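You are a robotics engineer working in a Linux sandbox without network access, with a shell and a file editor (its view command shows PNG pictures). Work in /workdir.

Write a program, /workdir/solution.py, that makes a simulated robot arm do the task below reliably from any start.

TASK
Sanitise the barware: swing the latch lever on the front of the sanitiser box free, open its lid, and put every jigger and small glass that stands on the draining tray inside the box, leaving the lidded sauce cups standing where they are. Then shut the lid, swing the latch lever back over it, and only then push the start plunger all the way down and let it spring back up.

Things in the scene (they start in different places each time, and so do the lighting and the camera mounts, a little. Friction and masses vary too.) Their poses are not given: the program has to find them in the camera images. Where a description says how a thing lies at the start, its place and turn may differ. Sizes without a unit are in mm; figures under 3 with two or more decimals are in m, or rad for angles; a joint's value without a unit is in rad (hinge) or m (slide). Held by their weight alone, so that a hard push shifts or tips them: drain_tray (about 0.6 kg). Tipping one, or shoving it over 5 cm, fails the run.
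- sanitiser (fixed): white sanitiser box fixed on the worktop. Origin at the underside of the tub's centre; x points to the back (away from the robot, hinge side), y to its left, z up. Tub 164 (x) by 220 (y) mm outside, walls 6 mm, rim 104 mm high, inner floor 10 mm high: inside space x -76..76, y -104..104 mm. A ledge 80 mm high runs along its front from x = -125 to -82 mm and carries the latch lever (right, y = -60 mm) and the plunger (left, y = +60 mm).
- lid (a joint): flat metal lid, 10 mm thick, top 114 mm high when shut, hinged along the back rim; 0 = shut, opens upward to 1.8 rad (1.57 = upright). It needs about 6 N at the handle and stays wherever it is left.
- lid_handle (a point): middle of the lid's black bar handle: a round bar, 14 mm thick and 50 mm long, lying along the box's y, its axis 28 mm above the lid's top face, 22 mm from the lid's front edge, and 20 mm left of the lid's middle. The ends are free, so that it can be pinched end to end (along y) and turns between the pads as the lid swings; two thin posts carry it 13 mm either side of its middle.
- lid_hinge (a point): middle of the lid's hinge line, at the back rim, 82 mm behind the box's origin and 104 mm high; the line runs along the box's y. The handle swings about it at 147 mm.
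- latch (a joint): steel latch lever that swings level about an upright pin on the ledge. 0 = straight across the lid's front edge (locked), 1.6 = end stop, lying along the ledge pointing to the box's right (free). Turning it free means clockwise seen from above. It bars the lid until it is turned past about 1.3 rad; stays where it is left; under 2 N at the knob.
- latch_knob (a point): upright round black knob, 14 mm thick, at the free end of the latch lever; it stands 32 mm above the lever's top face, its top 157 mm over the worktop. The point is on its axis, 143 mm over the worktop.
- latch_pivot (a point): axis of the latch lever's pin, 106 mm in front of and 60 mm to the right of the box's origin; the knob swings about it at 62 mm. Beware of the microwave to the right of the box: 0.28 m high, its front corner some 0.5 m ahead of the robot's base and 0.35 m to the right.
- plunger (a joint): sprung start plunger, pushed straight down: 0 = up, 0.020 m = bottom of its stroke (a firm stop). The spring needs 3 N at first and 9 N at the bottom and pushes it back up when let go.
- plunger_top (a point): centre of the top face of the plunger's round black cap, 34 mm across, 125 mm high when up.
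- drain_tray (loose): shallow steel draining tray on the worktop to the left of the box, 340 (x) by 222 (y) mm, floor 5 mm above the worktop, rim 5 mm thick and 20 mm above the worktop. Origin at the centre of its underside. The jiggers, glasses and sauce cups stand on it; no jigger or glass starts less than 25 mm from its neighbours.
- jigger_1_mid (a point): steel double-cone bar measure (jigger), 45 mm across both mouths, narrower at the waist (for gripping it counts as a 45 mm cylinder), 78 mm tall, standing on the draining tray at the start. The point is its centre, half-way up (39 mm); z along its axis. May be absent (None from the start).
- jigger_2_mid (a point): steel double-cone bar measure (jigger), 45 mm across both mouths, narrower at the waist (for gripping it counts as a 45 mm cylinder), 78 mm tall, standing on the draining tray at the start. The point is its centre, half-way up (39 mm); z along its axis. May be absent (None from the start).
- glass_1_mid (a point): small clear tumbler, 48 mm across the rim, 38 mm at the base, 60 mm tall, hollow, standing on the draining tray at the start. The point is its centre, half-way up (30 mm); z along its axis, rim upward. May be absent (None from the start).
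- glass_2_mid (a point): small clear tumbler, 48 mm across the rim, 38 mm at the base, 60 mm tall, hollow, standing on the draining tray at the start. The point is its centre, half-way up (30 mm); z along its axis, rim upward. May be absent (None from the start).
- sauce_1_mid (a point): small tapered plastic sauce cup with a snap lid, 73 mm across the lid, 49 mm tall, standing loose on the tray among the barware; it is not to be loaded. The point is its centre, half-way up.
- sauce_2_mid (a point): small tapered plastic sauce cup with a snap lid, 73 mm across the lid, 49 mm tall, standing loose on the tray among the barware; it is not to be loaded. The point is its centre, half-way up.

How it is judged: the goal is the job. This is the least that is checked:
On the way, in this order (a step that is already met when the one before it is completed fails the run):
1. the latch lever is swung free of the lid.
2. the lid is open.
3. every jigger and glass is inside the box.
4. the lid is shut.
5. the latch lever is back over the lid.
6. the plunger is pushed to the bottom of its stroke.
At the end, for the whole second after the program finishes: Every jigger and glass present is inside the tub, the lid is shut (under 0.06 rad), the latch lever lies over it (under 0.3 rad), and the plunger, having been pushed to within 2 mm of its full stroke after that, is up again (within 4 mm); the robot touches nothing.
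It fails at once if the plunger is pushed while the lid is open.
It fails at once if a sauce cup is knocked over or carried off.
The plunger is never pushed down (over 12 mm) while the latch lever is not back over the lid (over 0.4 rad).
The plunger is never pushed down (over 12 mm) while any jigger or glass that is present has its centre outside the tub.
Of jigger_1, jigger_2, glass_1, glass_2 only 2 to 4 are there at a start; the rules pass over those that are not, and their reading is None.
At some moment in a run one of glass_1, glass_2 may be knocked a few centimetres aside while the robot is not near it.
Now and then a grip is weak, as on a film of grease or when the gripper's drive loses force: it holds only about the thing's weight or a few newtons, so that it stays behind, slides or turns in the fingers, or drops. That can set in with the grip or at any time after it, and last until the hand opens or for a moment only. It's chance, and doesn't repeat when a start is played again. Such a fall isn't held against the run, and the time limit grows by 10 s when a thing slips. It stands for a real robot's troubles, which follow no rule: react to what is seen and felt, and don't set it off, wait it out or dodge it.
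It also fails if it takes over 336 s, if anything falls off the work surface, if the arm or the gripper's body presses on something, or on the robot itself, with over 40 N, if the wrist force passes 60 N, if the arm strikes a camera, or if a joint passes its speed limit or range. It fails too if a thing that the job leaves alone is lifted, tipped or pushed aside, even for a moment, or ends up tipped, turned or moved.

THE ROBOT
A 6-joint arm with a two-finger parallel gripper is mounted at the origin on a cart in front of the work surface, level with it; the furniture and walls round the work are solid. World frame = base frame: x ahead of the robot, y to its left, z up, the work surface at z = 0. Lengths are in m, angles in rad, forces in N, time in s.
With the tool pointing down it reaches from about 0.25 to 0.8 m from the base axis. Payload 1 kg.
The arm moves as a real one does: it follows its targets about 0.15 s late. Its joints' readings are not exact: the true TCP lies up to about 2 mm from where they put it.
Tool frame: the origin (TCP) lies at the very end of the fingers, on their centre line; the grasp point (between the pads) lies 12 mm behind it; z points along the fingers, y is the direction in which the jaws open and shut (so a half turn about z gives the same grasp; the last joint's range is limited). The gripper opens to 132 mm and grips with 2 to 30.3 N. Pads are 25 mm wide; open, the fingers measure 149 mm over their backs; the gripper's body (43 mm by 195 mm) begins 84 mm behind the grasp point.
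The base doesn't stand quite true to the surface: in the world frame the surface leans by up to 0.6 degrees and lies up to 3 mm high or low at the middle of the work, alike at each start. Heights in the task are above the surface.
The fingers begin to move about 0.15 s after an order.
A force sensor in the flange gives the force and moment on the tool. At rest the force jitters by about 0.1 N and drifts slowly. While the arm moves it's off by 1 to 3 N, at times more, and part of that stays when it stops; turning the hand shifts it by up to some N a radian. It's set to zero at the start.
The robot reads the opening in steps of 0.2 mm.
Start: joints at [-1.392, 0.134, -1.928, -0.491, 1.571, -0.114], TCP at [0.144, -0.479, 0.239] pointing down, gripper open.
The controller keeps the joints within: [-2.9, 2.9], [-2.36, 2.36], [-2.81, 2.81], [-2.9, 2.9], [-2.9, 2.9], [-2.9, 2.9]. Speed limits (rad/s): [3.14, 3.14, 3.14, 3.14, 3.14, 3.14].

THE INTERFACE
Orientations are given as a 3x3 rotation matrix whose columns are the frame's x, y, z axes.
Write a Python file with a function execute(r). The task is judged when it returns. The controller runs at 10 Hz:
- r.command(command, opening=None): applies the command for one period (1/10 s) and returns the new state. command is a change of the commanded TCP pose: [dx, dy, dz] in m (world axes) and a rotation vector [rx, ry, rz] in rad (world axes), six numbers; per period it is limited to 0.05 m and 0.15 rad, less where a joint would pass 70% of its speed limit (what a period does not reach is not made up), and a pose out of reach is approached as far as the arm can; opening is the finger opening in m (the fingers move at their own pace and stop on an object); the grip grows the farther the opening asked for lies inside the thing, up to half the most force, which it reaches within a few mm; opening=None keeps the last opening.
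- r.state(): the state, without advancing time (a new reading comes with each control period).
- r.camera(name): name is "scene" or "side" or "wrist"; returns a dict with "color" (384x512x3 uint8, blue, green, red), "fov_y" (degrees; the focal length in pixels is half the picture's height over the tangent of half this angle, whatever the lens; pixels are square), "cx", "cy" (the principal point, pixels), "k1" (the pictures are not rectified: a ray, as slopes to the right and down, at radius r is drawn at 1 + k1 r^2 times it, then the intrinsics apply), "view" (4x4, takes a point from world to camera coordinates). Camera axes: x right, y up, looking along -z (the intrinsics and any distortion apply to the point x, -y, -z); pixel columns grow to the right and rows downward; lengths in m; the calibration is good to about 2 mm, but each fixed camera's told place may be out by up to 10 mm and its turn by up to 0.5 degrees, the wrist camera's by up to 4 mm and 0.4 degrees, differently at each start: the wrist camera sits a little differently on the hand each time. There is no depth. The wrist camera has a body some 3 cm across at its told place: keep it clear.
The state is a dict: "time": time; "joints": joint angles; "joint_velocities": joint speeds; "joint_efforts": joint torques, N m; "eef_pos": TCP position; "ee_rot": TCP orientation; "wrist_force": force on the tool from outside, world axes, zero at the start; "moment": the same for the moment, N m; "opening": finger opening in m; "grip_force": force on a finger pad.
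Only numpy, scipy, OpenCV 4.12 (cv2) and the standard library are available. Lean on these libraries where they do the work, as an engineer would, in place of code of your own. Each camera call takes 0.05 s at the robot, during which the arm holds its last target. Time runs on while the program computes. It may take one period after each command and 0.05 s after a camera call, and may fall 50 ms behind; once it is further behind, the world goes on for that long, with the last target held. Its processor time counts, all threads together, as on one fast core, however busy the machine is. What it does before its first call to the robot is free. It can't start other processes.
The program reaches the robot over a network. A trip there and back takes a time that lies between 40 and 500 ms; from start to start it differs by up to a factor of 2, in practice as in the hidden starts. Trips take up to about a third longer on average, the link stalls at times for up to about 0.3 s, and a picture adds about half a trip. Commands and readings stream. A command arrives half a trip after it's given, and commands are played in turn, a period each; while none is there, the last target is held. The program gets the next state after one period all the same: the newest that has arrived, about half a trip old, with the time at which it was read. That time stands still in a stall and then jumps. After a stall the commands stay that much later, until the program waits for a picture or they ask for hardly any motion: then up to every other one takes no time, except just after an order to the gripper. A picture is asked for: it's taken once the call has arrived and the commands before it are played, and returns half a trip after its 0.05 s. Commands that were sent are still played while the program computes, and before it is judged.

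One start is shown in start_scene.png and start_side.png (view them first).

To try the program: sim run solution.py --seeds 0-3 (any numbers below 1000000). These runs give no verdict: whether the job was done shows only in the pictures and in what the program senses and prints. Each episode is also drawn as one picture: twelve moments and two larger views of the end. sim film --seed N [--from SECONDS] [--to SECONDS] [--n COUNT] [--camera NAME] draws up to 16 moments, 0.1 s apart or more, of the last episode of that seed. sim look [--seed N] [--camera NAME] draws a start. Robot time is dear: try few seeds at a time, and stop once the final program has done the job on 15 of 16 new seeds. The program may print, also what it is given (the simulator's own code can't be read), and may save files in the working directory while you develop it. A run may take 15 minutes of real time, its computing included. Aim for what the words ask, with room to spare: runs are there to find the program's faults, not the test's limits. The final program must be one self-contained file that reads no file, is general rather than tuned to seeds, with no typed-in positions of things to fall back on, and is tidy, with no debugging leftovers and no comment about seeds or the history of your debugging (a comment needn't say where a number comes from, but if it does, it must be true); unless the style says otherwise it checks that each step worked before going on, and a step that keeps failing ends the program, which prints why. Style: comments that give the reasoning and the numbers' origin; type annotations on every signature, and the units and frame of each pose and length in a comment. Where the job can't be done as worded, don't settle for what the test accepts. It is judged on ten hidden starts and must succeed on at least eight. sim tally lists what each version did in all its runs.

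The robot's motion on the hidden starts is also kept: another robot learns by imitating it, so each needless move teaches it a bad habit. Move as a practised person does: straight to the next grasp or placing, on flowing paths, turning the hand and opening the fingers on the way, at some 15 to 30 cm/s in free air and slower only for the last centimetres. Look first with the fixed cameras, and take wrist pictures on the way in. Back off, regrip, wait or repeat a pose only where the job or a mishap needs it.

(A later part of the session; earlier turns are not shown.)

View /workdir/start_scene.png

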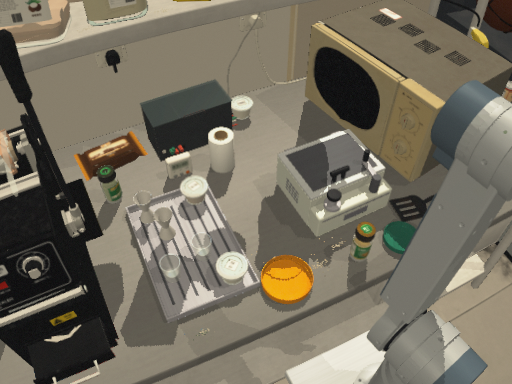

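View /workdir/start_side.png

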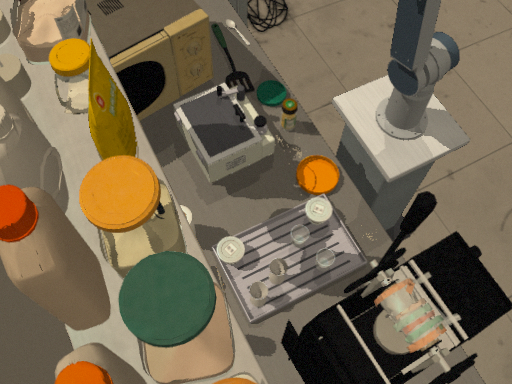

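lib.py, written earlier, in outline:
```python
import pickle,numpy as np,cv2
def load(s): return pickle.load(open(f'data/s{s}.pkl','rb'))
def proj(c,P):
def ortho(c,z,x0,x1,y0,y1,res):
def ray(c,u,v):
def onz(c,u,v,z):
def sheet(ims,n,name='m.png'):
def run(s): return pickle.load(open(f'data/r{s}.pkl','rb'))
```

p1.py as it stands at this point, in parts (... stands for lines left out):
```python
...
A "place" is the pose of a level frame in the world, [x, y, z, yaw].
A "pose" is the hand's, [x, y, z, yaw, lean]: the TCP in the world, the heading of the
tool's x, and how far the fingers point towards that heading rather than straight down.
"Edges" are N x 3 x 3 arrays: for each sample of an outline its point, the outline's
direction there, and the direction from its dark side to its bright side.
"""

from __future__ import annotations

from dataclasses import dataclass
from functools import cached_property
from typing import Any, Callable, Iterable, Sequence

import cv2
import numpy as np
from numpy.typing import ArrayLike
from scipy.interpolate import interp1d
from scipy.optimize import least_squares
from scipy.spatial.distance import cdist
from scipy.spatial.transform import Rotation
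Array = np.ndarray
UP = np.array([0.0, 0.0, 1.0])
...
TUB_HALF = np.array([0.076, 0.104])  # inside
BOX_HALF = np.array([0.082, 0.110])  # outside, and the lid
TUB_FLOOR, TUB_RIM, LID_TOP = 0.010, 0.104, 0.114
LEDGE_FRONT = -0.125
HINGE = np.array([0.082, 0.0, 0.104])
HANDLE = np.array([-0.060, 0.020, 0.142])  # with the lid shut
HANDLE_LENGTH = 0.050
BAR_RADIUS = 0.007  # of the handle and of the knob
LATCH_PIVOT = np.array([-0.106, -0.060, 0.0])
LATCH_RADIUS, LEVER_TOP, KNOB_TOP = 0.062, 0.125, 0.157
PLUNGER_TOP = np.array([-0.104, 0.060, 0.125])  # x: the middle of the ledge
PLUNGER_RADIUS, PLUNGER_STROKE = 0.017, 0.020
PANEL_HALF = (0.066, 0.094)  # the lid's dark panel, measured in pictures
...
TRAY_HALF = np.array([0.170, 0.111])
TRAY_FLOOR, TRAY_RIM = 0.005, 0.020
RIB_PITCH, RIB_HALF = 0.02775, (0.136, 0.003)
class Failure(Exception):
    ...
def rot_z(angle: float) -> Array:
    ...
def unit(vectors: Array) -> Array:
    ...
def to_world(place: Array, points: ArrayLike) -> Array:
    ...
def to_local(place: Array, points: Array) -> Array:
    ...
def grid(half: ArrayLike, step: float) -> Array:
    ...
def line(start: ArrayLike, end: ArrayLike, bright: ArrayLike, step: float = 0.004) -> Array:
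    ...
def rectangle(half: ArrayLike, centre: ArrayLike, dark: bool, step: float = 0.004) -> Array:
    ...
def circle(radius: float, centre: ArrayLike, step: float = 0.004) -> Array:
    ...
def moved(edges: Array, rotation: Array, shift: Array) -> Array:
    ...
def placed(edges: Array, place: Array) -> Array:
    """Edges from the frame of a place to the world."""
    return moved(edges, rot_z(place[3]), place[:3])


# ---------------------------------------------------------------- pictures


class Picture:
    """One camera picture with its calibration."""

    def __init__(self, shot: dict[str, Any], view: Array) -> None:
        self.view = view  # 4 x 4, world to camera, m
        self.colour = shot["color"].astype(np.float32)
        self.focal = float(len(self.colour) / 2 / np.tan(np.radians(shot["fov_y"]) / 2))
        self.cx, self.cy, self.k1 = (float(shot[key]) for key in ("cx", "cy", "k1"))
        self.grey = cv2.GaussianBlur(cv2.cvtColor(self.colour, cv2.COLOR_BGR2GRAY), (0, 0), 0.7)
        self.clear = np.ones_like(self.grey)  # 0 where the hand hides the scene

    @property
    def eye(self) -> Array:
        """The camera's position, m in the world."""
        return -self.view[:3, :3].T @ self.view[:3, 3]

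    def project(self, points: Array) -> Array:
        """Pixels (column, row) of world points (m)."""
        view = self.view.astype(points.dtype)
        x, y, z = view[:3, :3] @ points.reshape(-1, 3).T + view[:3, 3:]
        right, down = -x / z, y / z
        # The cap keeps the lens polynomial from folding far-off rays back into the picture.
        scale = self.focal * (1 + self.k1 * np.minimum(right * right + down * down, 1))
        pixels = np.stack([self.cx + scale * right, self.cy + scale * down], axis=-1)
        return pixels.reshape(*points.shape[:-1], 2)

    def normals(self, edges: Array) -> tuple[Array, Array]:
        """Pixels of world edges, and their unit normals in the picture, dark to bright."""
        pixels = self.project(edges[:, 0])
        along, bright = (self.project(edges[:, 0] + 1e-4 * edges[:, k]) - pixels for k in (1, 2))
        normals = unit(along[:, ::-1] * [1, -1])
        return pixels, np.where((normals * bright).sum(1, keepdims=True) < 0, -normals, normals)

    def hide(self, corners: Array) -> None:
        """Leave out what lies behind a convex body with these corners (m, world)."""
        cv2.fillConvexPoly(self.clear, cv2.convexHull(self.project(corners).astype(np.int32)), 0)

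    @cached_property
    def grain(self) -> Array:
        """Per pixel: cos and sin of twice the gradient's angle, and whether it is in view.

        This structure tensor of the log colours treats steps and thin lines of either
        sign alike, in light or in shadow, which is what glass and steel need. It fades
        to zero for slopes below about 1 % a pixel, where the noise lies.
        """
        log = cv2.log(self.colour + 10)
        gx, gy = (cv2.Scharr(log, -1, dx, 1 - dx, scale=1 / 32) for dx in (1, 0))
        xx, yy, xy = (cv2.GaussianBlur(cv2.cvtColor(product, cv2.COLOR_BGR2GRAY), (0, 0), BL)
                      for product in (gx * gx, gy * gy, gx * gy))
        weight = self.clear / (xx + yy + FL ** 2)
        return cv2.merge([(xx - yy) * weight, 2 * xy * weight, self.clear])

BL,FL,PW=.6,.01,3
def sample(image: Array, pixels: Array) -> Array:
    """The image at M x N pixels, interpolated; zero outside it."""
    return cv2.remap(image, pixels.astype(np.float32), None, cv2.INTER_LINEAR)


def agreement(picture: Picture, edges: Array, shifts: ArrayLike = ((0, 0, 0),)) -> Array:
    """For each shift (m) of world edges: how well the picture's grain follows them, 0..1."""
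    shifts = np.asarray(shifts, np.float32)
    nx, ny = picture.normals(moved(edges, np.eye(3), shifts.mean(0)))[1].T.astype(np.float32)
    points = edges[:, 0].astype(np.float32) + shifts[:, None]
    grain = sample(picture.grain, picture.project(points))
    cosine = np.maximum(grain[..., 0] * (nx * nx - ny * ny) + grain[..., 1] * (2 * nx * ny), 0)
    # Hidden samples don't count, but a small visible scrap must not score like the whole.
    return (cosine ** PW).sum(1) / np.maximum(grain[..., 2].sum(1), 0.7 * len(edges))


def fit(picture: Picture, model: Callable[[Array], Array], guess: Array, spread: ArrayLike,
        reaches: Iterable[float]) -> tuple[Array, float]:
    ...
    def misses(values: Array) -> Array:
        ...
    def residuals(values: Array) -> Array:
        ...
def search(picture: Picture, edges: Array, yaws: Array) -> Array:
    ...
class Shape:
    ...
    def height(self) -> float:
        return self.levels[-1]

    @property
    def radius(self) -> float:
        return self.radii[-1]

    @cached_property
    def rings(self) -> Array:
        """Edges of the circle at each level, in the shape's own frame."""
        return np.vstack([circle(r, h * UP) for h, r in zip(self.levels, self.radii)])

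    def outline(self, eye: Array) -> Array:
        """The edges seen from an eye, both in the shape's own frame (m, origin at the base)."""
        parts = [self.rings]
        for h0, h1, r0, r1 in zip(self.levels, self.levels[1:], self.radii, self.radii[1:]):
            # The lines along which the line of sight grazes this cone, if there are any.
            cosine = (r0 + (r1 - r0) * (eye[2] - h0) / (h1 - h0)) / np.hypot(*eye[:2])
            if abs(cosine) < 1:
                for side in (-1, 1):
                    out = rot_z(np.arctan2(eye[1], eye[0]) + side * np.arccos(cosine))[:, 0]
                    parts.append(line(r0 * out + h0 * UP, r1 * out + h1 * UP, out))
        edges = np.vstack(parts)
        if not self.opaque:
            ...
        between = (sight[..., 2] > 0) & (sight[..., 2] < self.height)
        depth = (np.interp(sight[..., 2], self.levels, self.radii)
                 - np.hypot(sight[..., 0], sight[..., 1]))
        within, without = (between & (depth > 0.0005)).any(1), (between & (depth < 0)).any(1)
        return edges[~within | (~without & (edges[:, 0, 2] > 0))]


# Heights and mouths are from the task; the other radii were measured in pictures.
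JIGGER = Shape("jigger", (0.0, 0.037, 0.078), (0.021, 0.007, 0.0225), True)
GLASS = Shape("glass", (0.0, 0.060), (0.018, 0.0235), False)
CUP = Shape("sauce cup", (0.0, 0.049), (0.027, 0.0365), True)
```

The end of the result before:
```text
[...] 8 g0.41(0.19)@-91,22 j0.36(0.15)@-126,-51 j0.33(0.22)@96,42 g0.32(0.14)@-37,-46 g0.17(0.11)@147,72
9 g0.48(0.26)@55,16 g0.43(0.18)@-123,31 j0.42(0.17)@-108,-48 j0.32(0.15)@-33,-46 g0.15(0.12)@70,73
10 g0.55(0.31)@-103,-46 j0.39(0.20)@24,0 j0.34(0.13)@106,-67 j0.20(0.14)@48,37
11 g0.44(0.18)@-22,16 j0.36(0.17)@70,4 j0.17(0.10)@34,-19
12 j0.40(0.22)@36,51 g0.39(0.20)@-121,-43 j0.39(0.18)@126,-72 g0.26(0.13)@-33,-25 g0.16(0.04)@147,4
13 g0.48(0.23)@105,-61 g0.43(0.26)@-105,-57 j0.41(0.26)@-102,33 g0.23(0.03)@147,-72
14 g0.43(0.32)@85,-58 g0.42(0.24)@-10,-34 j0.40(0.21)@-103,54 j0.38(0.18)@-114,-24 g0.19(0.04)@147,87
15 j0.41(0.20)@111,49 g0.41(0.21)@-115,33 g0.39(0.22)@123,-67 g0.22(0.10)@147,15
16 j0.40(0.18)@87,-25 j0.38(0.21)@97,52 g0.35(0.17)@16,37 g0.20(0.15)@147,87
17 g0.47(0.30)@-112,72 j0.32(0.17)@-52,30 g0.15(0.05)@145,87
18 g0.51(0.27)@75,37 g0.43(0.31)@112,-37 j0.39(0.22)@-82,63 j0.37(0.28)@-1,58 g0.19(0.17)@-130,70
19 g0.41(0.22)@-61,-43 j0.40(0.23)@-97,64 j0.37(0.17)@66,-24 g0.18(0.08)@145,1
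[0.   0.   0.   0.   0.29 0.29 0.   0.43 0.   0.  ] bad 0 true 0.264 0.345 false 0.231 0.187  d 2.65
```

```bash
cd /workdir; python3 - <<'E'
s=open('p1.py').read()
s=s.replace("(0, 0), BL)","(0, 0), 0.5)").replace("FL ** 2","0.01 ** 2").replace("BL,FL,PW=.6,.01,3\n",'''    @cached_property
    def soft_grain(self) -> Array:
        """The grain, blurred by 2 mm on the worktop so that a coarse search can't skip it."""
        return cv2.GaussianBlur(self.grain, (0, 0), 0.002 * self.focal / self.eye[2])

    @cached_property
    def log_grey(self) -> Array:
        """Unblurred log brightness."""
        return np.log(self.colour.mean(2) + 10)


''')
a=s.index("def agreement");b=s.index("def fit(")
s=s[:a]+'''def agreement(picture: Picture, edges: Array, shifts: Array, soft: bool = False,
              glint: bool = False) -> Array:
    """For each shift (m, world) of the edges: how well the picture follows them, -1..1.

    Edges that cross the outline count against it, so the tray's ribs cancel out. With
    glint, a thin bright line along the outline earns up to 2 more.
    """
    normals = picture.normals(moved(edges, np.eye(3), shifts.mean(0)))[1].astype(np.float32)
    pixels = picture.project(edges[:, 0].astype(np.float32) + shifts[:, None].astype(np.float32))
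    grain = sample(picture.soft_grain if soft else picture.grain, pixels)
    nx, ny = normals.T
    votes = grain[..., 0] * (nx * nx - ny * ny) + grain[..., 1] * (2 * nx * ny)
    if glint:
        on, *beside = (sample(picture.log_grey, pixels + k * normals) for k in (0, -1.5, 1.5))
        votes += 2 * np.tanh(np.maximum(on - np.maximum(*beside), 0) / 0.03) * grain[..., 2]
    # Hidden samples don't count, but a small visible scrap must not score like the whole.
    return votes.sum(1) / np.maximum(grain[..., 2].sum(1), 0.7 * len(edges))


def scan(pictures: Sequence[Picture], model: Callable[[float, Array], Array],
         values: Array) -> float:
    """The joint value at which model(value, eye), world edges, fits the pictures best."""
    def score(value: float, soft: bool) -> float:
        return sum(agreement(picture, model(value, picture.eye), grid(0.001, 0.001), soft).max()
                   for picture in pictures)

    rough = max(values, key=lambda value: score(value, True))
    around = rough + (values[1] - values[0]) * np.linspace(-1, 1, 11)
    return float(max(around, key=lambda value: score(value, False)))


'''+s[b:]
a=s.index("JIGGER = ")
s=s[:a]+'''JIGGER = Shape("jigger", (0.0, 0.036, 0.078), (0.020, 0.007, 0.0225), True)
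GLASS = Shape("glass", (0.0, 0.060), (0.0175, 0.0232), False)  # mouth: the middle of the wall
CUP = Shape("sauce cup", (0.0, 0.047), (0.025, 0.0358), True)  # top: the lid's widest edge
'''
s=s.replace("# Heights and mouths are from the task; the other radii were measured in pictures.","# The task's sizes, adjusted and completed by fitting the outlines to pictures.")
s+='''

@dataclass(eq=False)
class Piece:
    """A jigger, glass or sauce cup somewhere in the scene."""

    shape: Shape
    centre: Array  # m, world, half-way along the axis
    tip: float = 0.0  # rad of the axis from upright; pi is upside down
    heading: float = 0.0  # rad in the world towards which it is tipped
    score: float = 0.0

    @property
    def rotation(self) -> Array:
        return Rotation.from_euler("ZY", [self.heading, self.tip]).as_matrix()

    @property
    def lying(self) -> bool:
        return bool(np.sin(self.tip) > 0.5)

    @property
    def half_height(self) -> float:
        """Of the centre above whatever it rests on, m."""
        return self.shape.radius - 0.001 if self.lying else self.shape.height / 2

    def distance(self, points: Array) -> Array:
        """From world points to the cylinder round the piece, m, negative inside."""
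        local = (points - self.centre) @ self.rotation
        return outside(np.c_[np.hypot(local[:, 0], local[:, 1]) - self.shape.radius,
                             np.abs(local[:, 2]) - self.shape.height / 2])

    def outline(self, eye: Array) -> Array:
        """World edges as seen from an eye (m, world)."""
        rotation = self.rotation
        base = self.centre - rotation[:, 2] * self.shape.height / 2
        return moved(self.shape.outline((eye - base) @ rotation), rotation, base)

    def match(self, pictures: Sequence[Picture], shifts: Array, soft: bool = False) -> Array:
        """How well the pictures show the piece at each shift (m) from where it is."""
        total = np.zeros(len(shifts))
        for picture in pictures:
            edges = self.outline(picture.eye)
            if self.tip:
                total += agreement(picture, edges[::2] if soft else edges, shifts, soft)
                continue
            # An upright mouth catches the light from above: the surest sign of barware.
            mouth = edges[:, 0, 2] > self.centre[2] + self.shape.height / 2 - 1e-4
            if self.shape is CUP:
                total += agreement(picture, edges[mouth], shifts)
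            else:
                total += (agreement(picture, edges[mouth], shifts, glint=True)
                          + agreement(picture, edges[~mouth], shifts)) / 4
        return total / len(pictures)


def outside(excess: Array) -> Array:
    """Signed distance (m) to a body, from how far each point exceeds it along each axis."""
    return np.linalg.norm(np.maximum(excess, 0), axis=1) + np.minimum(excess.max(1), 0)


def block_distance(points: Array, low: ArrayLike, high: ArrayLike) -> Array:
    """Signed distance (m) from points to the block between two corners in their frame."""
    return outside(np.maximum(low - points, points - high))


def refine(pictures: Sequence[Picture], piece: Piece, reach: float) -> Piece:
    """The best match within a reach (m) of the piece, also turning it if it lies."""
    for half, step, turn in ((reach, 0.0015, 0.09), (0.0015, 0.0005, 0.03)):
        shifts = grid(half, step)
        trials = []
        for change in turn * np.arange(-2, 3) if piece.lying else [0.0]:
            turned = replace(piece, heading=piece.heading + change)
            scores = turned.match(pictures, shifts)
            trials.append(replace(turned, centre=piece.centre + shifts[scores.argmax()],
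                                  score=scores.max()))
        piece = max(trials, key=lambda trial: trial.score)
    return piece


def candidates(pictures: Sequence[Picture], shape: Shape, ground: Array, tip: float = 0.0,
               count: int = 5) -> list[Piece]:
    """The best few matches of a shape, tipped by so much (rad), on ground points (m, world)."""
    sought = Piece(shape, np.zeros(3), tip)
    centres = ground + sought.half_height * UP
    headings = np.radians(np.arange(0, 360, 15)) if sought.lying else [0.0]
    scores = np.zeros((len(headings), len(centres)))
    # The outline changes so slowly with the point of view that one serves a 10 cm tile.
    tiles = np.floor((centres - centres.min(0)) / 0.1) @ [100, 1, 0]
    for tile in np.unique(tiles):
        here = tiles == tile
        middle = centres[here].mean(0)
        for row, heading in zip(scores, headings):
            row[here] = Piece(shape, middle, tip, heading).match(
                pictures, centres[here] - middle, soft=True)
    found = []
    for _ in range(count):
        row, column = np.unravel_index(scores.argmax(), scores.shape)
        found.append(refine(pictures, Piece(shape, centres[column], tip, headings[row]), 0.004))
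        scores[:, np.linalg.norm(centres - centres[column], axis=1) < 0.008] = -np.inf
    return found


def distinct(pieces: Iterable[Piece], known: Sequence[Piece] = ()) -> list[Piece]:
    """The pieces, best first, without any that would stand in a better or a known one."""
    kept: list[Piece] = []
    for piece in sorted(pieces, key=lambda piece: -piece.score):
        if all(other.distance(piece.centre[None])[0] > piece.shape.radius - 0.006
               for other in [*known, *kept]):
            kept.append(piece)
    return kept


# ---------------------------------------------------------------- the box and the tray

PANEL_EDGES = rectangle(PANEL_HALF, LID_TOP * UP, True)
LID_EDGES = rectangle(BOX_HALF, LID_TOP * UP, False)
TRAY_EDGES = rectangle(TRAY_HALF, TRAY_RIM * UP, False)
RIB_EDGES = np.vstack([rectangle(RIB_HALF, (0, k * RIB_PITCH, TRAY_FLOOR), True, 0.02)
                       for k in range(-3, 4)])
# The lever's sides (12 mm apart in pictures) and the knob's top, about the pivot.
LATCH_EDGES = np.vstack([circle(BAR_RADIUS, (LATCH_RADIUS, 0, KNOB_TOP), 0.001)]
                        + [line((0.01, y, LEVER_TOP), (0.055, y, LEVER_TOP), (0, y, 0), 0.002)
                           for y in (-0.006, 0.006)])
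BAR = Shape("handle", (0.0, HANDLE_LENGTH), (BAR_RADIUS, BAR_RADIUS), False)


def lid_turn(angle: float) -> Array:
    """Rotation of the lid, open by the angle (rad), in the box frame."""
    return Rotation.from_euler("y", angle).as_matrix()


@dataclass
class Box:
    """What is known of the sanitiser."""

    place: Array
    latch: float = 0.0  # rad
    lid: float = 0.0  # rad

    def knob(self, latch: float, height: float) -> Array:
        """World point (m) at a height on the knob's axis, for a latch angle (rad)."""
        return to_world(self.place, LATCH_PIVOT + rot_z(-latch) @ [LATCH_RADIUS, 0, height])

    def handle(self, lid: float) -> Array:
        """World point (m) in the middle of the handle, for a lid angle (rad)."""
        return to_world(self.place, HINGE + lid_turn(lid) @ (HANDLE - HINGE))

    def latch_edges(self, latch: float, _eye: Array) -> Array:
        """World edges of the latch at an angle (rad)."""
        return placed(moved(LATCH_EDGES, rot_z(-latch), LATCH_PIVOT), self.place)

    def lid_edges(self, lid: float, eye: Array) -> Array:
        """World edges of the lid at an angle (rad), as seen from an eye (m, world)."""
        turn = lid_turn(lid)
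        top_in_view = unit(to_local(self.place, eye) - HINGE) @ turn[:, 2] > 0.15
        flat = np.vstack([LID_EDGES, PANEL_EDGES]) if top_in_view else LID_EDGES
        bar = Piece(BAR, self.handle(lid), np.pi / 2, self.place[3] + np.pi / 2)
        return np.vstack([placed(moved(flat, turn, HINGE - turn @ HINGE), self.place),
                          bar.outline(eye)])

    def plunger_edges(self, depth: float, _eye: Array) -> Array:
        """World edges of the plunger's cap, pushed down by a depth (m)."""
        return placed(circle(PLUNGER_RADIUS, PLUNGER_TOP - depth * UP, 0.002), self.place)

    def distance(self, points: Array) -> Array:
        """From world points to the box, taken as solid, its plunger and its lid, m."""
        local = to_local(self.place, points)
        on_lid = (local - HINGE) @ lid_turn(self.lid) + HINGE
        cap = np.array([PLUNGER_RADIUS, PLUNGER_RADIUS, 0])
        return np.min([block_distance(local, [LEDGE_FRONT, -BOX_HALF[1], 0], [*BOX_HALF, TUB_RIM]),
                       block_distance(local, PLUNGER_TOP * [1, 1, 0] - cap, PLUNGER_TOP + cap),
                       block_distance(on_lid, [*-BOX_HALF, TUB_RIM], [*BOX_HALF, LID_TOP])], 0)


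def fit_place(picture: Picture, edges: Array, guess: Array, height_spread: float,
              reaches: Iterable[float]) -> tuple[Array, float]:
    """Fit the place of a rigid, level thing whose height is known to a spread (m)."""
    return fit(picture, lambda place: placed(edges, place), guess,
               [0.02, 0.02, height_spread, 0.1], reaches)


# ---------------------------------------------------------------- the hand and its cameras


def hand_rotation(yaw: ArrayLike, lean: ArrayLike) -> Array:
    """The tool's orientation(s) in the world for a yaw and a lean (rad)."""
    angles = np.stack(np.broadcast_arrays(yaw, -np.asarray(lean), np.pi), axis=-1)
    return Rotation.from_euler("ZYX", angles).as_matrix()


def hand_pose(point: Array, yaw: float, lean: float, depth: float) -> Array:
    """The pose that has a world point a depth (m) up the fingers from their tips."""
    return np.r_[point + depth * hand_rotation(yaw, lean)[:, 2], yaw, lean]


def at_height(pose: Array, height: float) -> Array:
    """The pose, moved straight up or down to a world height (m)."""
    return np.r_[pose[:2], height, pose[3:]]


def backed_off(pose: Array, distance: float) -> Array:
    """The pose, drawn back along the fingers by a distance (m)."""
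    return hand_pose(pose[:3], pose[3], pose[4], -distance)


def hand_blocks(opening: float) -> list[Array]:
    """Points filling the body, each finger and each finger's carriage; m, tool frame.

    The sizes are the task's, the carriages' estimated from wrist pictures.
    """
    def block(half_x: float, y0: float, y1: float, z0: float, z1: float) -> Array:
        axes = [np.linspace(a, b, 2 + int(abs(b - a) / 0.02))
                for a, b in ((-half_x, half_x), (y0, y1), (z0, z1))]
        return np.stack(np.meshgrid(*axes), axis=-1).reshape(-1, 3)

    finger = block(0.0135, opening / 2, opening / 2 + 0.0085, 0, -0.096)
    carriage = block(0.016, opening / 2, opening / 2 + 0.05, -0.081, -0.096)
    return [block(0.0225, -0.0975, 0.0975, -0.095, -0.125),
            finger, carriage, finger * [1, -1, 1], carriage * [1, -1, 1]]


def transform(rotation: Array, shift: Array) -> Array:
    """4 x 4 matrix of a rotation and a shift (m)."""
    return np.block([[rotation, np.reshape(shift, (3, 1))], [np.zeros(3), 1]])


class WristCamera:
    """The wrist camera, with the error of its mount taken out.

    The mount is off by up to 4 mm, but the open pads are in view at a known place in the
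    tool frame, so the first picture tells by how much.
    """

    def __init__(self, robot: Any) -> None:
        self.robot = robot
        shot, state = robot.camera("wrist"), robot.state()
        told = shot["view"] @ transform(state["ee_rot"], state["eef_pos"])
        # The black rubber, m in the tool frame, as measured in wrist pictures.
        x, y, tip, heel = 0.011, state["opening"] / 2, -0.002, -0.042
        pads = np.vstack(
            [line((-x, s * y, tip), (x, s * y, tip), (0, -s, 0), 0.001) for s in (-1, 1)]
            + [line((-x, s * y, tip), (-x, s * y, heel), (-1, 0, 0), 0.002) for s in (-1, 1)]
            + [line((x, -y - 0.003, tip), (x, -y - 0.003, heel), (1, 0, 0), 0.002)])
        shift, share = fit(Picture(shot, told), lambda shift: moved(pads, np.eye(3), shift),
                           np.zeros(3), [0.004] * 3, (14, 6, 2))
        if share < 0.5:
            raise Failure("the wrist camera does not show the finger pads")
        self.mount = told @ transform(np.eye(3), shift)  # tool to camera
        self.correction = self.mount @ np.linalg.inv(told)
        self.position = np.linalg.inv(told)[:3, 3]  # m, tool frame

    def take(self, opening: float) -> Picture:
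        """A picture with the hand, at this opening (m), masked out."""
        shot = self.robot.camera("wrist")
        picture = Picture(shot, self.mount)
        for block in hand_blocks(opening):
            picture.hide(block)
        picture.clear = cv2.erode(picture.clear, None, iterations=3)
        picture.view = self.correction @ shot["view"]
        return picture


class FixedCamera:
    """A fixed camera. It is off by a centimetre or two, so box and tray serve as landmarks."""

    def __init__(self, robot: Any, name: str) -> None:
        self.robot, self.name = robot, name
        self.shot = robot.camera(name)
        picture = Picture(self.shot, self.shot["view"])
        # Both face the robot, more or less; the steps move their corners by a few mm.
        box = search(picture, np.vstack([PANEL_EDGES, LID_EDGES]), np.arange(-0.5, 0.51, 0.05))
        tray = search(picture, TRAY_EDGES, np.arange(-0.15, 0.16, 0.025))
        # The places as this camera sees them.
        self.box, box_share = fit_place(picture, PANEL_EDGES, box, 1e-5, (3, 2))
        self.tray, tray_share = fit_place(picture, RIB_EDGES, tray, 1e-5, (3, 2))
        if min(box_share, tray_share) < 0.35:
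            raise Failure(f"the {name} camera does not show both the box and the tray")

    def take(self) -> None:
        """Replace the picture by a new one."""
        self.shot = self.robot.camera(self.name)

    def picture(self, box: Array, tray: Array) -> Picture:
        """The latest picture, with the view corrected to show box and tray at these places."""
        def landmarks(box: Array, tray: Array) -> Array:
            return np.vstack([placed(PANEL_EDGES[::8], box), placed(RIB_EDGES[::4], tray)])[:, 0]

        def residuals(error: Array) -> Array:
            turn = Rotation.from_rotvec(error[:3]).as_matrix()
            picture.view = transform(turn, error[3:]) @ self.shot["view"]
            return np.r_[(picture.project(points) - pixels).ravel(), error / 0.01]

        picture = Picture(self.shot, self.shot["view"])
        points, pixels = landmarks(box, tray), picture.project(landmarks(self.box, self.tray))
        residuals(least_squares(residuals, np.zeros(6), method="lm").x)
        return picture


# ---------------------------------------------------------------- motion

PERIOD = 0.1  # s
FREE_SPEED, CLOSE_SPEED = 0.28, 0.06  # m/s in free air, and for the last centimetres
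ACCELERATION = 0.7  # m/s^2
POSE_SCALE = np.array([1, 1, 1, 0.18, 0.3])  # m of path that a m or rad of the pose is worth
JAM_FORCE = 35.0  # N; stopping from here on stays under the 60 N limit


def rounded(poses: Array, blend: float) -> Array:
    """The path through scaled poses with each corner cut by a parabola over a blend (m)."""
    t = np.linspace(0, 1, 12)[:, None]
    path = [poses[:1]]
    for before, corner, after in zip(poses, poses[1:], poses[2:]):
        entry, leave = (corner + unit(leg) * min(blend, np.linalg.norm(leg) / 2)
                        for leg in (before - corner, after - corner))
        path.append((1 - t) ** 2 * entry + 2 * t * (1 - t) * corner + t ** 2 * leave)
    return np.vstack([*path, poses[-1:]])


class Arm:
    """Streams smooth paths to the robot and watches the grip and the wrist force."""

    def __init__(self, robot: Any) -> None:
        self.robot = robot
        self.state = robot.state()
        self.rotation = self.state["ee_rot"]  # these three are as last commanded
        yaw = np.arctan2(self.rotation[1, 0], self.rotation[0, 0])
        self.pose = np.r_[self.state["eef_pos"], yaw, 0.0]
        self.opening = self.state["opening"]
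        self.gripping = False

    @property
    def empty(self) -> bool:
        """Whether the fingers, asked to grip, have met nothing."""
        return self.gripping and self.state["opening"] < self.opening + 0.002

    def step(self, pose: Array) -> None:
        """Command a pose for one period."""
        rotation = hand_rotation(pose[3], pose[4])
        turn = Rotation.from_matrix(rotation @ self.rotation.T).as_rotvec()
        self.state = self.robot.command(np.r_[pose[:3] - self.pose[:3], turn], self.opening)
        self.pose, self.rotation = pose, rotation

    def move(self, poses: Sequence[Array], speed: float = FREE_SPEED, slow: float = 0.0,
             blend: float = 0.04, limit: float = JAM_FORCE) -> bool:
        """Flow through the poses at a speed (m/s), creeping for the last slow m.

        Stops short, returning False, if the grip is lost or the force changes by the
        limit (N).
        """
        path = rounded(np.array([self.pose, *poses]) * POSE_SCALE, blend)
        along = np.r_[0, np.cumsum(np.linalg.norm(np.diff(path, axis=0), axis=1) + 1e-9)]
        marks = np.linspace(0, along[-1], 400)
        done = (marks[1:] + marks[:-1]) / 2
        left = along[-1] - done
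        speeds = np.minimum(speed, np.sqrt(2 * ACCELERATION * np.minimum(done, left)))
        speeds = np.minimum(speeds, np.sqrt(CLOSE_SPEED ** 2
                                            + 2 * ACCELERATION * np.maximum(left - slow, 0)))
        times = np.r_[0, np.cumsum(np.diff(marks) / speeds)]
        ticks = np.linspace(0, times[-1], int(np.ceil(times[-1] / PERIOD)) + 1)[1:]
        rest = self.state["wrist_force"]
        for pose in interp1d(along, path, axis=0)(np.interp(ticks, times, marks)) / POSE_SCALE:
            self.step(pose)
            if self.empty:
                return False
            if np.linalg.norm(self.state["wrist_force"] - rest) > limit:
                # The target has run ahead into the obstacle: take it back to the hand.
                back = self.state["eef_pos"] - pose[:3]
                self.step(pose + np.r_[unit(back) * min(np.linalg.norm(back), 0.045), 0, 0])
                return False
        return True

    def grip(self, opening: float) -> bool:
        """Close towards an opening (m) inside the thing; True once the pads bear on it."""
        self.opening, self.gripping = opening, True
        for _ in range(12):
            self.step(self.pose)
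            if self.empty or self.state["grip_force"] > 8:  # half of what it will reach
                break
        return not self.empty

    def release(self, opening: float) -> bool:
        """Open to an opening (m); True if the thing was held until then.

        The readings lag, so those that come in now still tell how the last move ended.
        """
        shut, held = self.opening, self.state["opening"]
        self.opening, self.gripping = opening, False
        for _ in range(12):
            self.step(self.pose)
            held = min(held, self.state["opening"])
            if self.state["opening"] > min(held + 0.002, opening - 0.002):
                break
        return held > shut + 0.002

    def press(self, rest: float, force: float, travel: float) -> bool:
        """Creep down until the upward force is so much above rest (N), within a travel (m)."""
        creep = 0.001  # m a period: at some 3 N/mm, the lag adds about 10 N
        for _ in range(round(travel / creep)):
            self.step(at_height(self.pose, self.pose[2] - creep))
            if self.state["wrist_force"][2] - rest > force:
                return True
        return False


# ---------------------------------------------------------------- the job

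TRIES = 4
LATCH_FREE, LATCH_LOCKED = 1.52, 0.04  # rad, just short of the stops
LID_OPEN = 1.5  # rad; further back the camera would near the shelf behind the box
# The camera stands 7 cm out from the fingers. Leaning the hand brings it back over them,
# clear of the microwave at the latch, the shelf at the handle, and the open lid in the tub.
BOX_LEAN, BACK_ROW_LEAN, FRONT_ROW_LEAN = 0.46, 0.42, 0.14  # rad
# Openings (m): 9 mm or more to spare on each side, and well inside the thing.
KNOB_OPEN, KNOB_SHUT = 0.044, 0.006
HANDLE_OPEN, HANDLE_SHUT = 0.070, 0.042
PIECE_OPEN, PIECE_SHUT = 0.066, 0.032
CARRY_HEIGHT = 0.140  # m under a carried piece: over the rim and the plunger
# Match scores. On the tray, barware reached 0.28 and more in the fixed cameras, and
# shadows and ribs 0.26 at most.
MAYBE, SURE = 0.265, 0.30
SURE_CLOSE_UP = 0.38
SURE_TIPPED = 0.25


class Job:
    """The scene as far as it is known, and the steps of the task."""

    def __init__(self, robot: Any) -> None:
        self.fixed = [FixedCamera(robot, name) for name in ("scene", "side")]
        self.wrist = WristCamera(robot)
        self.arm = Arm(robot)
        self.box = Box(np.mean([camera.box for camera in self.fixed], 0))
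        self.tray = np.mean([camera.tray for camera in self.fixed], 0)  # a place
        pictures = self.fixed_pictures(fresh=False)
        self.cups = distinct(candidates(pictures, CUP, self.tray_floor(0.003), count=8))[:2]
        self.waiting = self.barware_on_tray(pictures, MAYBE)  # still to be loaded
        self.loaded: list[Piece] = []

    def run(self) -> None:
        """Do the task, in the order it asks for."""
        self.approach_box()
        self.swing_latch(LATCH_FREE)
        self.swing_lid(LID_OPEN)
        self.load_barware()
        self.swing_lid(0.0)
        self.swing_latch(LATCH_LOCKED)
        self.push_plunger()

    # ------------------------------------------------------------ looking

    def fixed_pictures(self, fresh: bool = True) -> list[Picture]:
        """The fixed cameras' pictures, in line with what is known of box and tray."""
        if fresh:
            for camera in self.fixed:
                camera.take()
        return [camera.picture(self.box.place, self.tray) for camera in self.fixed]

    def wrist_picture(self) -> Picture:
        """A picture from where the hand is now."""
        return self.wrist.take(self.arm.opening)

    def tray_floor(self, step: float) -> Array:
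        """World points, a step (m) apart, wherever a piece can stand on the tray."""
        return to_world(self.tray, grid(TRAY_HALF - 0.023, step) + TRAY_FLOOR * UP)

    def barware_on_tray(self, pictures: Sequence[Picture], least: float) -> list[Piece]:
        """The jiggers and glasses that stand on the tray with at least this score."""
        floor = self.tray_floor(0.002)
        found = candidates(pictures, JIGGER, floor) + candidates(pictures, GLASS, floor)
        DBG("tray", len(pictures), distinct(found, self.cups))
        return distinct([piece for piece in found if piece.score > least], self.cups)

    def look_at(self, piece: Piece) -> Piece | None:
        """Update the waiting pieces from a wrist picture; the piece as it is now, if seen.

        The whole tray is searched, as a glass may have been knocked aside, and maybe
        next to the piece.
        """
        picture = self.wrist_picture()
        tray, share = fit_place(picture, RIB_EDGES, self.tray, 0.002, (6, 2))
        DBG("trayfit", tray, tray - self.tray, share)
        if share > 0.5 and np.linalg.norm(tray - self.tray) < 0.02:
            self.tray = tray
        seen = self.barware_on_tray([picture], SURE_CLOSE_UP)
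        again = {old: refine([picture], old, 0.012 if old.lying else 0.006)
                 for old in self.waiting}
        DBG("again", list(again.values()))
        stayed = {old: new for old, new in again.items()
                  if new.score > (SURE_TIPPED if new.tip else SURE_CLOSE_UP)}
        # From straight above the two kinds look alike, so a known piece keeps its kind.
        new = distinct(seen, list(stayed.values()))
        unseen = [old for old in self.waiting if old not in stayed and old is not piece
                  and sample(picture.clear, picture.project(old.outline(picture.eye)[None, :, 0]))
                  .mean() < 0.9]
        self.waiting = [*stayed.values(), *new, *distinct(unseen, new)]
        near = [other for other in new if np.linalg.norm(other.centre - piece.centre) < 0.07]
        return stayed.get(piece, near[0] if near else None)

    def find_dropped(self, shape: Shape, spot: Array) -> None:
        """Look for a piece that fell from over a world spot (m), and note where it is."""
        self.arm.opening = 0.13  # fingers out of the picture
        local = to_local(self.box.place, spot)
        over_tub = bool(np.all(np.abs(local[:2]) < TUB_HALF))
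        ahead = to_world(self.box.place, [-0.04, 0.02, 0]) if over_tub else spot - [0.05, 0, 0]
        lookout = np.r_[ahead[:2], 0.21, self.box.place[3], 0.25]
        raised = at_height(self.arm.pose, max(self.arm.pose[2], 0.15))
        self.travel([raised, *self.route(raised, lookout)])
        close_up = self.wrist_picture()
        pictures = [close_up, *self.fixed_pictures()]
        found = []
        for tip, step in ((0.0, 0.002), (np.pi / 2, 0.004), (np.pi, 0.004)):
            ground = spot * [1, 1, 0] + self.tray[2] * UP + grid(0.2, step)
            on_tray = np.all(np.abs(to_local(self.tray, ground)[:, :2]) < TRAY_HALF, axis=1)
            ground[on_tray, 2] += TRAY_FLOOR
            tub = to_world(self.box.place, grid(TUB_HALF - 0.018, step) + TUB_FLOOR * UP)
            found += candidates(pictures, shape, ground[self.box.distance(ground) > 0.015], tip, 12)
            found += candidates([close_up], shape, tub, tip)
        found = distinct(found, self.cups + self.waiting + self.loaded)
        DBG("dropped", spot, over_tub, found[:5])
        if found and found[0].score > SURE_TIPPED:
            inside = self.box.distance(found[0].centre[None])[0] < 0
            (self.loaded if inside else self.waiting).append(found[0])
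        else:
            raise Failure(f"a dropped {shape.name} is nowhere to be seen")

    # ------------------------------------------------------------ planning

    def clearance(self, poses: Array, pieces: Sequence[Piece] = ()) -> float:
        """The hand's least distance (m), over the poses, to box, tray rim and pieces."""
        camera = self.wrist.position + 0.018 * np.vstack([np.eye(3), -np.eye(3)])
        wrist = circle(0.045, -0.25 * UP, 0.04)[:, 0]  # the arm's last link, generously
        hand = np.vstack([*hand_blocks(PIECE_OPEN), camera, wrist])
        rotations = hand_rotation(poses[:, 3], poses[:, 4])
        points = (hand @ rotations.transpose(0, 2, 1) + poses[:, None, :3]).reshape(-1, 3)
        local = to_local(self.tray, points)
        to_rim = np.abs((np.abs(local[:, :2]) - TRAY_HALF).max(1) + 0.0025) - 0.0025
        # A machine with a tall lever stands some 7 cm to the left of the tray.
        distances = [TRAY_HALF[1] + 0.07 - local[:, 1], self.box.distance(points),
                     outside(np.c_[to_rim, local[:, 2] - TRAY_RIM]),
                     *(piece.distance(points) for piece in pieces)]
        return float(np.min(distances))

    def route(self, start: Array, end: Array) -> list[Array]:
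        """The poses that lead from start to end: straight, or by one bend round the lid."""
        def room(via: list[Array]) -> float:
            path = rounded(np.array([start, *via, end]) * POSE_SCALE, 0.04) / POSE_SCALE
            return self.clearance(np.vstack([np.linspace(path[0], path[1], 12), path[1:-1:3],
                                             np.linspace(path[-2], path[-1], 12)]))

        bends = to_world(self.box.place, grid((0.06, 0.09), 0.03) + [0.0, 0.19, 0.0])
        legs = cdist(bends[:, :2], [start[:2], end[:2]])
        options = [[]] + [[np.r_[bends[k, :2], max(start[2], end[2]),
                                 start[3:] + (end - start)[3:] * legs[k, 0] / legs[k].sum()]]
                          for k in np.argsort(legs.sum(1))]
        wanted = min(0.02, self.clearance(np.array([start, end])) - 0.002)
        via = next((via for via in options if room(via) >= wanted), None)
        return [*(max(options, key=room) if via is None else via), end]

    def grasp_pose(self, piece: Piece, yaw: float, lean: float) -> Array:
        """The pose that holds a piece: over its middle if it lies, else just under its top."""
        if piece.lying:
            return hand_pose(piece.centre, yaw, lean, 0.010)
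        return hand_pose(piece.centre + (piece.half_height - 0.010) * UP, yaw, lean, 0.020)

    def plan_grasp(self, piece: Piece, lean: float) -> Array:
        """The grasp with room round the hand that needs the least turn into the tub."""
        def merit(grasp: Array) -> float:
            room = self.clearance(np.linspace(grasp, at_height(grasp, 0.19), 4), others)
            return min(room, 0.014) - 0.004 * abs(grasp[3] - self.box.place[3])

        others = [other for other in self.cups + self.waiting if other is not piece]
        if piece.lying:
            yaws = piece.heading + np.add.outer(np.pi * np.arange(-3, 3), [-0.15, 0, 0.15]).ravel()
            yaws = yaws[np.abs(yaws) < 2.2]
        else:
            yaws = self.box.place[3] + np.arange(-1.6, 1.61, 0.1)
        return max((self.grasp_pose(piece, yaw, lean) for yaw in yaws), key=merit)

    def plan_slot(self, piece: Piece) -> tuple[Piece, Array]:
        """Where in the tub the piece goes, and the pose that puts it there.

        Two rows of two leave a centimetre to the walls and room for the fingers; the back
        row is filled first. The other spots serve when something has fallen in the way.
        """
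        def merit(option: tuple[Piece, Array]) -> float:
            put, pose = option
            body = put.outline(put.centre + UP + 0.01)[:, 0]
            hand = np.vstack(hand_blocks(PIECE_OPEN)) @ hand_rotation(*pose[3:]).T + pose[:3]
            return min([0.008] + [other.distance(np.vstack([body, hand])).min()
                                  for other in self.loaded])

        yaw, row = self.box.place[3], 0.030 if piece.lying else 0.041
        options = []
        for sides in ((-0.048, 0.048), (-0.056, 0.056, -0.025, 0.025, 0.0)):
            for x, lean in ((row, BACK_ROW_LEAN), (-row, FRONT_ROW_LEAN)):
                for y in sides:
                    centre = to_world(self.box.place, [x, y, TUB_FLOOR + piece.half_height])
                    put = replace(piece, centre=centre, heading=yaw)
                    pose = self.grasp_pose(put, yaw, lean)
                    # The finger carriages reach over the side walls and must stay above them.
                    lowest = TUB_RIM + 0.005 - 0.081 * np.cos(lean) + 0.016 * np.sin(lean)
                    options.append((put, at_height(pose, max(pose[2], self.box.place[2] + lowest))))
        return max(options, key=merit)

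    def knob_pose(self, latch: float) -> Array:
        """The pose that holds the knob at a latch angle (rad).

        The hand turns with the lever, so that the knob doesn't roll out of the pads, and
        0.38 rad ahead of it, which keeps both ends of its body away from the microwave.
        """
        knob = self.box.knob(latch, KNOB_TOP - 0.009)
        return hand_pose(knob, self.box.place[3] - latch - 0.38, BOX_LEAN, 0.012)

    def handle_pose(self, lid: float) -> Array:
        """The pose that pinches the handle end to end at a lid angle (rad)."""
        return hand_pose(self.box.handle(lid), self.box.place[3], BOX_LEAN, 0.015)

    # ------------------------------------------------------------ acting

    def travel(self, poses: Sequence[Array]) -> None:
        """Move through what ought to be free air."""
        if not self.arm.move(poses):
            raise Failure("the hand ran into something")

    def reach(self, grasp: Array, opening: float) -> bool:
        """Draw out from where the hand is and slide, at an opening (m), onto knob or handle."""
        here = self.arm.pose
        entry = backed_off(grasp, 0.06)
        if here[2] < 0.17:  # lower, the fingertips would not clear the knob
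            here = at_height(here, 0.19)
        self.arm.opening = opening
        if self.box.lid > 1.0 and here[2] < entry[2] - 0.05:
            # The handle is behind the lid: rise in front of it, then over its edge.
            via = [at_height(np.r_[here[:3], entry[3:]], entry[2] + 0.015), backed_off(grasp, 0.075)]
        else:
            via = [entry]
        return self.arm.move([here, *via, grasp], slow=0.02, blend=0.03, limit=15)

    def approach_box(self) -> None:
        """Come in over the latch and measure the box and the latch's angle from there."""
        self.arm.opening = HANDLE_OPEN  # wide enough to see the lever between the fingers
        self.travel([backed_off(self.knob_pose(0.15), 0.1)])
        picture = self.wrist_picture()
        self.box.place, share = fit_place(picture, PANEL_EDGES, rough := self.box.place, 0.004,
                                          (20, 6, 2))
        if share < 0.5:
            raise Failure("the wrist camera does not show the lid")
        # What the fixed cameras got wrong about the box, they got wrong about the rest.
        error = np.r_[self.box.place[:2] - rough[:2], 0.0]
        self.tray[:3] += error
        for piece in self.cups + self.waiting:
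            piece.centre += error
        self.box.latch = scan([picture], self.box.latch_edges, np.arange(0, 1.62, 0.04))
        DBG("box", self.box.place, error, share, self.box.latch)

    def swing_latch(self, goal: float) -> None:
        """Turn the latch to the goal (rad). It is there if the knob stayed in the fingers."""
        for _ in range(TRIES):
            arc = [self.knob_pose(angle) for angle in np.linspace(self.box.latch, goal, 16)]
            swung = (self.reach(arc[0], KNOB_OPEN) and self.arm.grip(KNOB_SHUT)
                     and self.arm.move(arc[1:], speed=0.17))
            if self.arm.release(KNOB_OPEN) and swung:
                self.box.latch = goal
                return
            print("The latch did not follow; looking at it again.")
            self.arm.opening = HANDLE_OPEN
            self.travel([backed_off(self.arm.pose, 0.08)])
            self.box.latch = scan([self.wrist_picture(), *self.fixed_pictures()],
                                  self.box.latch_edges, np.arange(0, 1.62, 0.04))
            DBG("latch", self.box.latch)
            if abs(self.box.latch - goal) < 0.08:
                return
        raise Failure("the latch cannot be turned")

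    def swing_lid(self, goal: float) -> None:
        """Swing the lid to the goal (rad).

        It is open if the handle stayed in the fingers. To be shut it is pressed home and
        then looked at, since a gap of a few mm would stop the latch.
        """
        for _ in range(TRIES):
            arc = [self.handle_pose(angle) for angle in np.linspace(self.box.lid, goal, 16)]
            reached = self.reach(arc[0], HANDLE_OPEN)
            rest = self.arm.state["wrist_force"][2]
            # Faster than this the arm strays from the arc and drags the pads over the handle.
            swung = reached and self.arm.grip(HANDLE_SHUT) and self.arm.move(arc[1:], speed=0.11)
            if swung and goal == 0:
                self.arm.press(rest, 6.0, 0.012)
            held = self.arm.release(HANDLE_OPEN) and swung
            if held and goal > 0:
                self.box.lid = goal
            elif held:
                self.box.lid = scan([self.wrist_picture()], self.box.lid_edges,
                                    np.arange(0, 0.2, 0.02))
            else:
                print("The lid did not follow; looking at it again.")
                self.travel([backed_off(self.arm.pose, 0.07)])
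                self.box.lid = scan([self.wrist_picture(), *self.fixed_pictures()],
                                    self.box.lid_edges, np.arange(0, 1.8, 0.02))
            DBG("lid", self.box.lid)
            if abs(self.box.lid - goal) < (0.05 if goal else 0.02):
                return
        raise Failure("the lid cannot be " + ("opened" if goal else "shut"))

    def load_barware(self) -> None:
        """Load piece after piece until the cameras show no more on the tray."""
        way_out = backed_off(self.arm.pose, max(0.295 - self.arm.pose[2], 0) / np.cos(BOX_LEAN))
        for _ in range(4 * TRIES):
            if not self.waiting:
                self.waiting = self.barware_on_tray(self.fixed_pictures(), SURE)
            if not self.waiting:
                if len(self.loaded) < 2:
                    raise Failure("fewer than two pieces of barware were found")
                return
            # Nearest first: the camera looks ahead, so each picture shows all that are left.
            piece = min(self.waiting, key=lambda piece: piece.centre[0])
            lookout = backed_off(self.plan_grasp(piece, self.plan_slot(piece)[1][4]), 0.12)
            lookout[:3] -= 0.015 * rot_z(lookout[3])[:, 0]  # shows it ahead of the fingertips
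            self.arm.opening = PIECE_OPEN
            self.travel([way_out, *self.route(way_out, lookout)])
            piece = self.look_at(piece)
            if piece is not None:
                self.load(piece)
            way_out = at_height(self.arm.pose, max(self.arm.pose[2], 0.16))
        raise Failure("the barware cannot all be loaded")

    def load(self, piece: Piece) -> None:
        """Take a piece that has just been looked at and stand it in the tub."""
        put, slot = self.plan_slot(piece)
        grasp = self.plan_grasp(piece, slot[4])
        DBG("load", piece, grasp, self.arm.state["time"])
        if not self.arm.move([at_height(grasp, 0.11), grasp], slow=0.025, blend=0.03, limit=10):
            print(f"The fingers met something beside a {piece.shape.name}; looking again.")
            return
        height = grasp[2] + CARRY_HEIGHT - (piece.centre[2] - piece.half_height)
        lifted = at_height(grasp, height)
        way = [lifted, *self.route(lifted, at_height(slot, height)), slot]
        self.waiting.remove(piece)
        carried = self.arm.grip(PIECE_SHUT) and self.arm.move(way, slow=0.015, blend=0.05, limit=15)
        spot = self.arm.state["eef_pos"]
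        if self.arm.release(PIECE_OPEN) and carried:
            self.loaded.append(put)
        else:
            print(f"A {piece.shape.name} slipped; looking for it.")
            self.find_dropped(piece.shape, spot)

    def push_plunger(self) -> None:
        """Push the plunger onto its stop with the shut fingertips, and let it come back."""
        cap = np.r_[to_world(self.box.place, PLUNGER_TOP), self.arm.pose[3], 0.0]
        above = at_height(cap, 0.185)
        self.travel([at_height(self.arm.pose, above[2]), above], )
        self.arm.opening = 0.0
        for _ in range(TRIES):
            rest = self.arm.state["wrist_force"][2]
            self.arm.move([at_height(cap, cap[2] - PLUNGER_STROKE)], slow=0.025)
            # The spring gives 9 N at most: anything well above that is the stop.
            stopped = self.arm.press(rest, 15.0, 0.015)
            depth = cap[2] - self.arm.state["eef_pos"][2]
            self.travel([above])
            DBG("plunger", stopped, depth)
            if stopped and depth > PLUNGER_STROKE - 0.005:
                break
        else:
            raise Failure("the plunger does not go down")
        depth = scan([self.wrist_picture()], self.box.plunger_edges, np.arange(0, 0.021, 0.004))
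        DBG("up", depth)
        if depth > PLUNGER_STROKE / 2:
            raise Failure("the plunger has not sprung back")


def execute(r: Any) -> None:
    """Do the task with the robot r, or say why it had to be given up."""
    cv2.setNumThreads(1)  # processor time counts over all threads
    try:
        job = Job(r)
        job.run()
        print(f"Done: {len(job.loaded)} pieces loaded, the lid latched, the plunger pushed.")
    except Failure as failure:
        print(f"Stopped: {failure}.")
'''
s=s.replace("import dataclass\n","import dataclass, replace\n")
open('work.py','w').write(s)
E
cat > dbg.py <<'E'

np.set_printoptions(precision=4,suppress=True,linewidth=200)
Piece.__repr__=lambda p:'%s%.2f@%d,%d%s'%(p.shape.name[0],p.score,*np.round(p.centre[:2]*1e3),'/t%.1f h%.2f'%(p.tip,p.heading) if p.tip else '')
def DBG(*a): print('  ',*[round(float(x),4) if isinstance(x,float) else x for x in a])
E
cat > t6.py <<'E'
from lib import *;import time
exec(open('work.py').read().replace('from __future__ import annotations','').replace('Piece | None','object')+open('dbg.py').read())
class F:
    def __init__(s,d):s.d=d
    def camera(s,n):return s.d[n]
    def state(s):return s.d['state']
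cv2.setNumThreads(1)
N=[6,5,6,6,4,5,6,6,6,6,5,4,6,5,6,5,5,4,6,5]
for s in range(20):
    t=time.time();j=Job(F(load(s)));print(s,len(j.waiting)==N[s]-2,j.cups,round(time.time()-t,2))
E
OPENBLAS_NUM_THREADS=1 python3 t6.py
```

```text
   tray 2 [g0.53@534,280, g0.51@626,280, j0.40@424,269, j0.38@506,203]
0 True [s0.83@404,181, s0.81@623,182] 1.42
   tray 2 [g0.52@641,297, g0.51@632,221, j0.31@449,222]
1 True [s0.81@386,294, s0.76@535,208] 1.2
   tray 2 [g0.51@512,299, g0.51@424,180, j0.34@420,255, j0.30@538,218]
2 True [s0.86@655,297, s0.83@643,197] 1.28
   tray 2 [g0.58@642,168, g0.54@554,212, j0.44@476,256, j0.39@438,168]
3 True [s0.83@646,287, s0.82@390,285] 1.36
   tray 2 [g0.41@582,273, j0.36@498,225, g0.23@537,275]
4 True [s0.70@607,180, s0.67@408,201] 1.33
   tray 2 [g0.38@413,286, j0.37@489,270, g0.34@398,174]
5 True [s0.56@631,193, s0.51@512,184] 1.41
   tray 2 [g0.38@428,198, j0.36@595,253, g0.35@634,177, j0.32@514,213, g0.28@465,225, j0.19@557,197]
6 False [s0.62@395,283, s0.46@518,308] 1.26
   tray 2 [g0.48@419,257, g0.47@399,168, j0.42@496,176, j0.42@624,294]
7 True [s0.70@537,270, s0.68@611,195] 1.35
   tray 2 [g0.44@432,245, j0.35@397,171, g0.32@486,176, j0.30@620,266, j0.22@431,193]
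8 True [s0.65@638,162, s0.61@523,272] 1.36
   tray 2 [g0.56@575,256, g0.43@396,271, j0.39@411,191, j0.31@486,197]
9 True [s0.87@650,300, s0.79@647,198] 1.25
   tray 2 [g0.56@418,194, j0.41@545,240, j0.35@627,173]
10 True [s0.81@630,267, s0.78@468,284] 1.43
   tray 2 [g0.44@498,245, j0.34@590,234]
11 True [s0.79@402,281, s0.78@415,175] 1.21
   tray 2 [j0.41@646,158, j0.40@556,278, g0.40@399,185, g0.32@486,204]
12 True [s0.71@656,290, s0.55@420,277] 1.24
   tray 2 [g0.51@619,169, g0.47@410,172, j0.42@413,263]
13 True [s0.82@651,274, s0.56@504,294] 1.4
   tray 2 [g0.53@513,200, g0.52@608,177, j0.38@410,209, j0.37@421,287]
14 True [s0.74@630,282, s0.62@525,303] 1.34
   tray 2 [g0.41@399,266, j0.40@624,282, g0.39@638,166]
15 True [s0.50@526,164, s0.43@511,270] 1.22
   tray 2 [g0.40@540,268, j0.39@609,205, j0.39@619,284, g0.24@574,299]
16 True [s0.64@410,278, s0.52@491,194] 1.19
   tray 2 [g0.50@408,303, j0.34@466,259]
17 True [s0.81@395,174, s0.73@563,218] 1.24
   tray 2 [g0.48@595,274, g0.45@631,196, j0.36@437,300, j0.36@518,294]
18 True [s0.77@398,183, s0.74@529,191] 1.33
   tray 2 [g0.44@459,191, j0.39@421,298, j0.35@586,211, j0.21@488,221]
19 True [s0.68@642,289, s0.58@517,294] 1.35
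```

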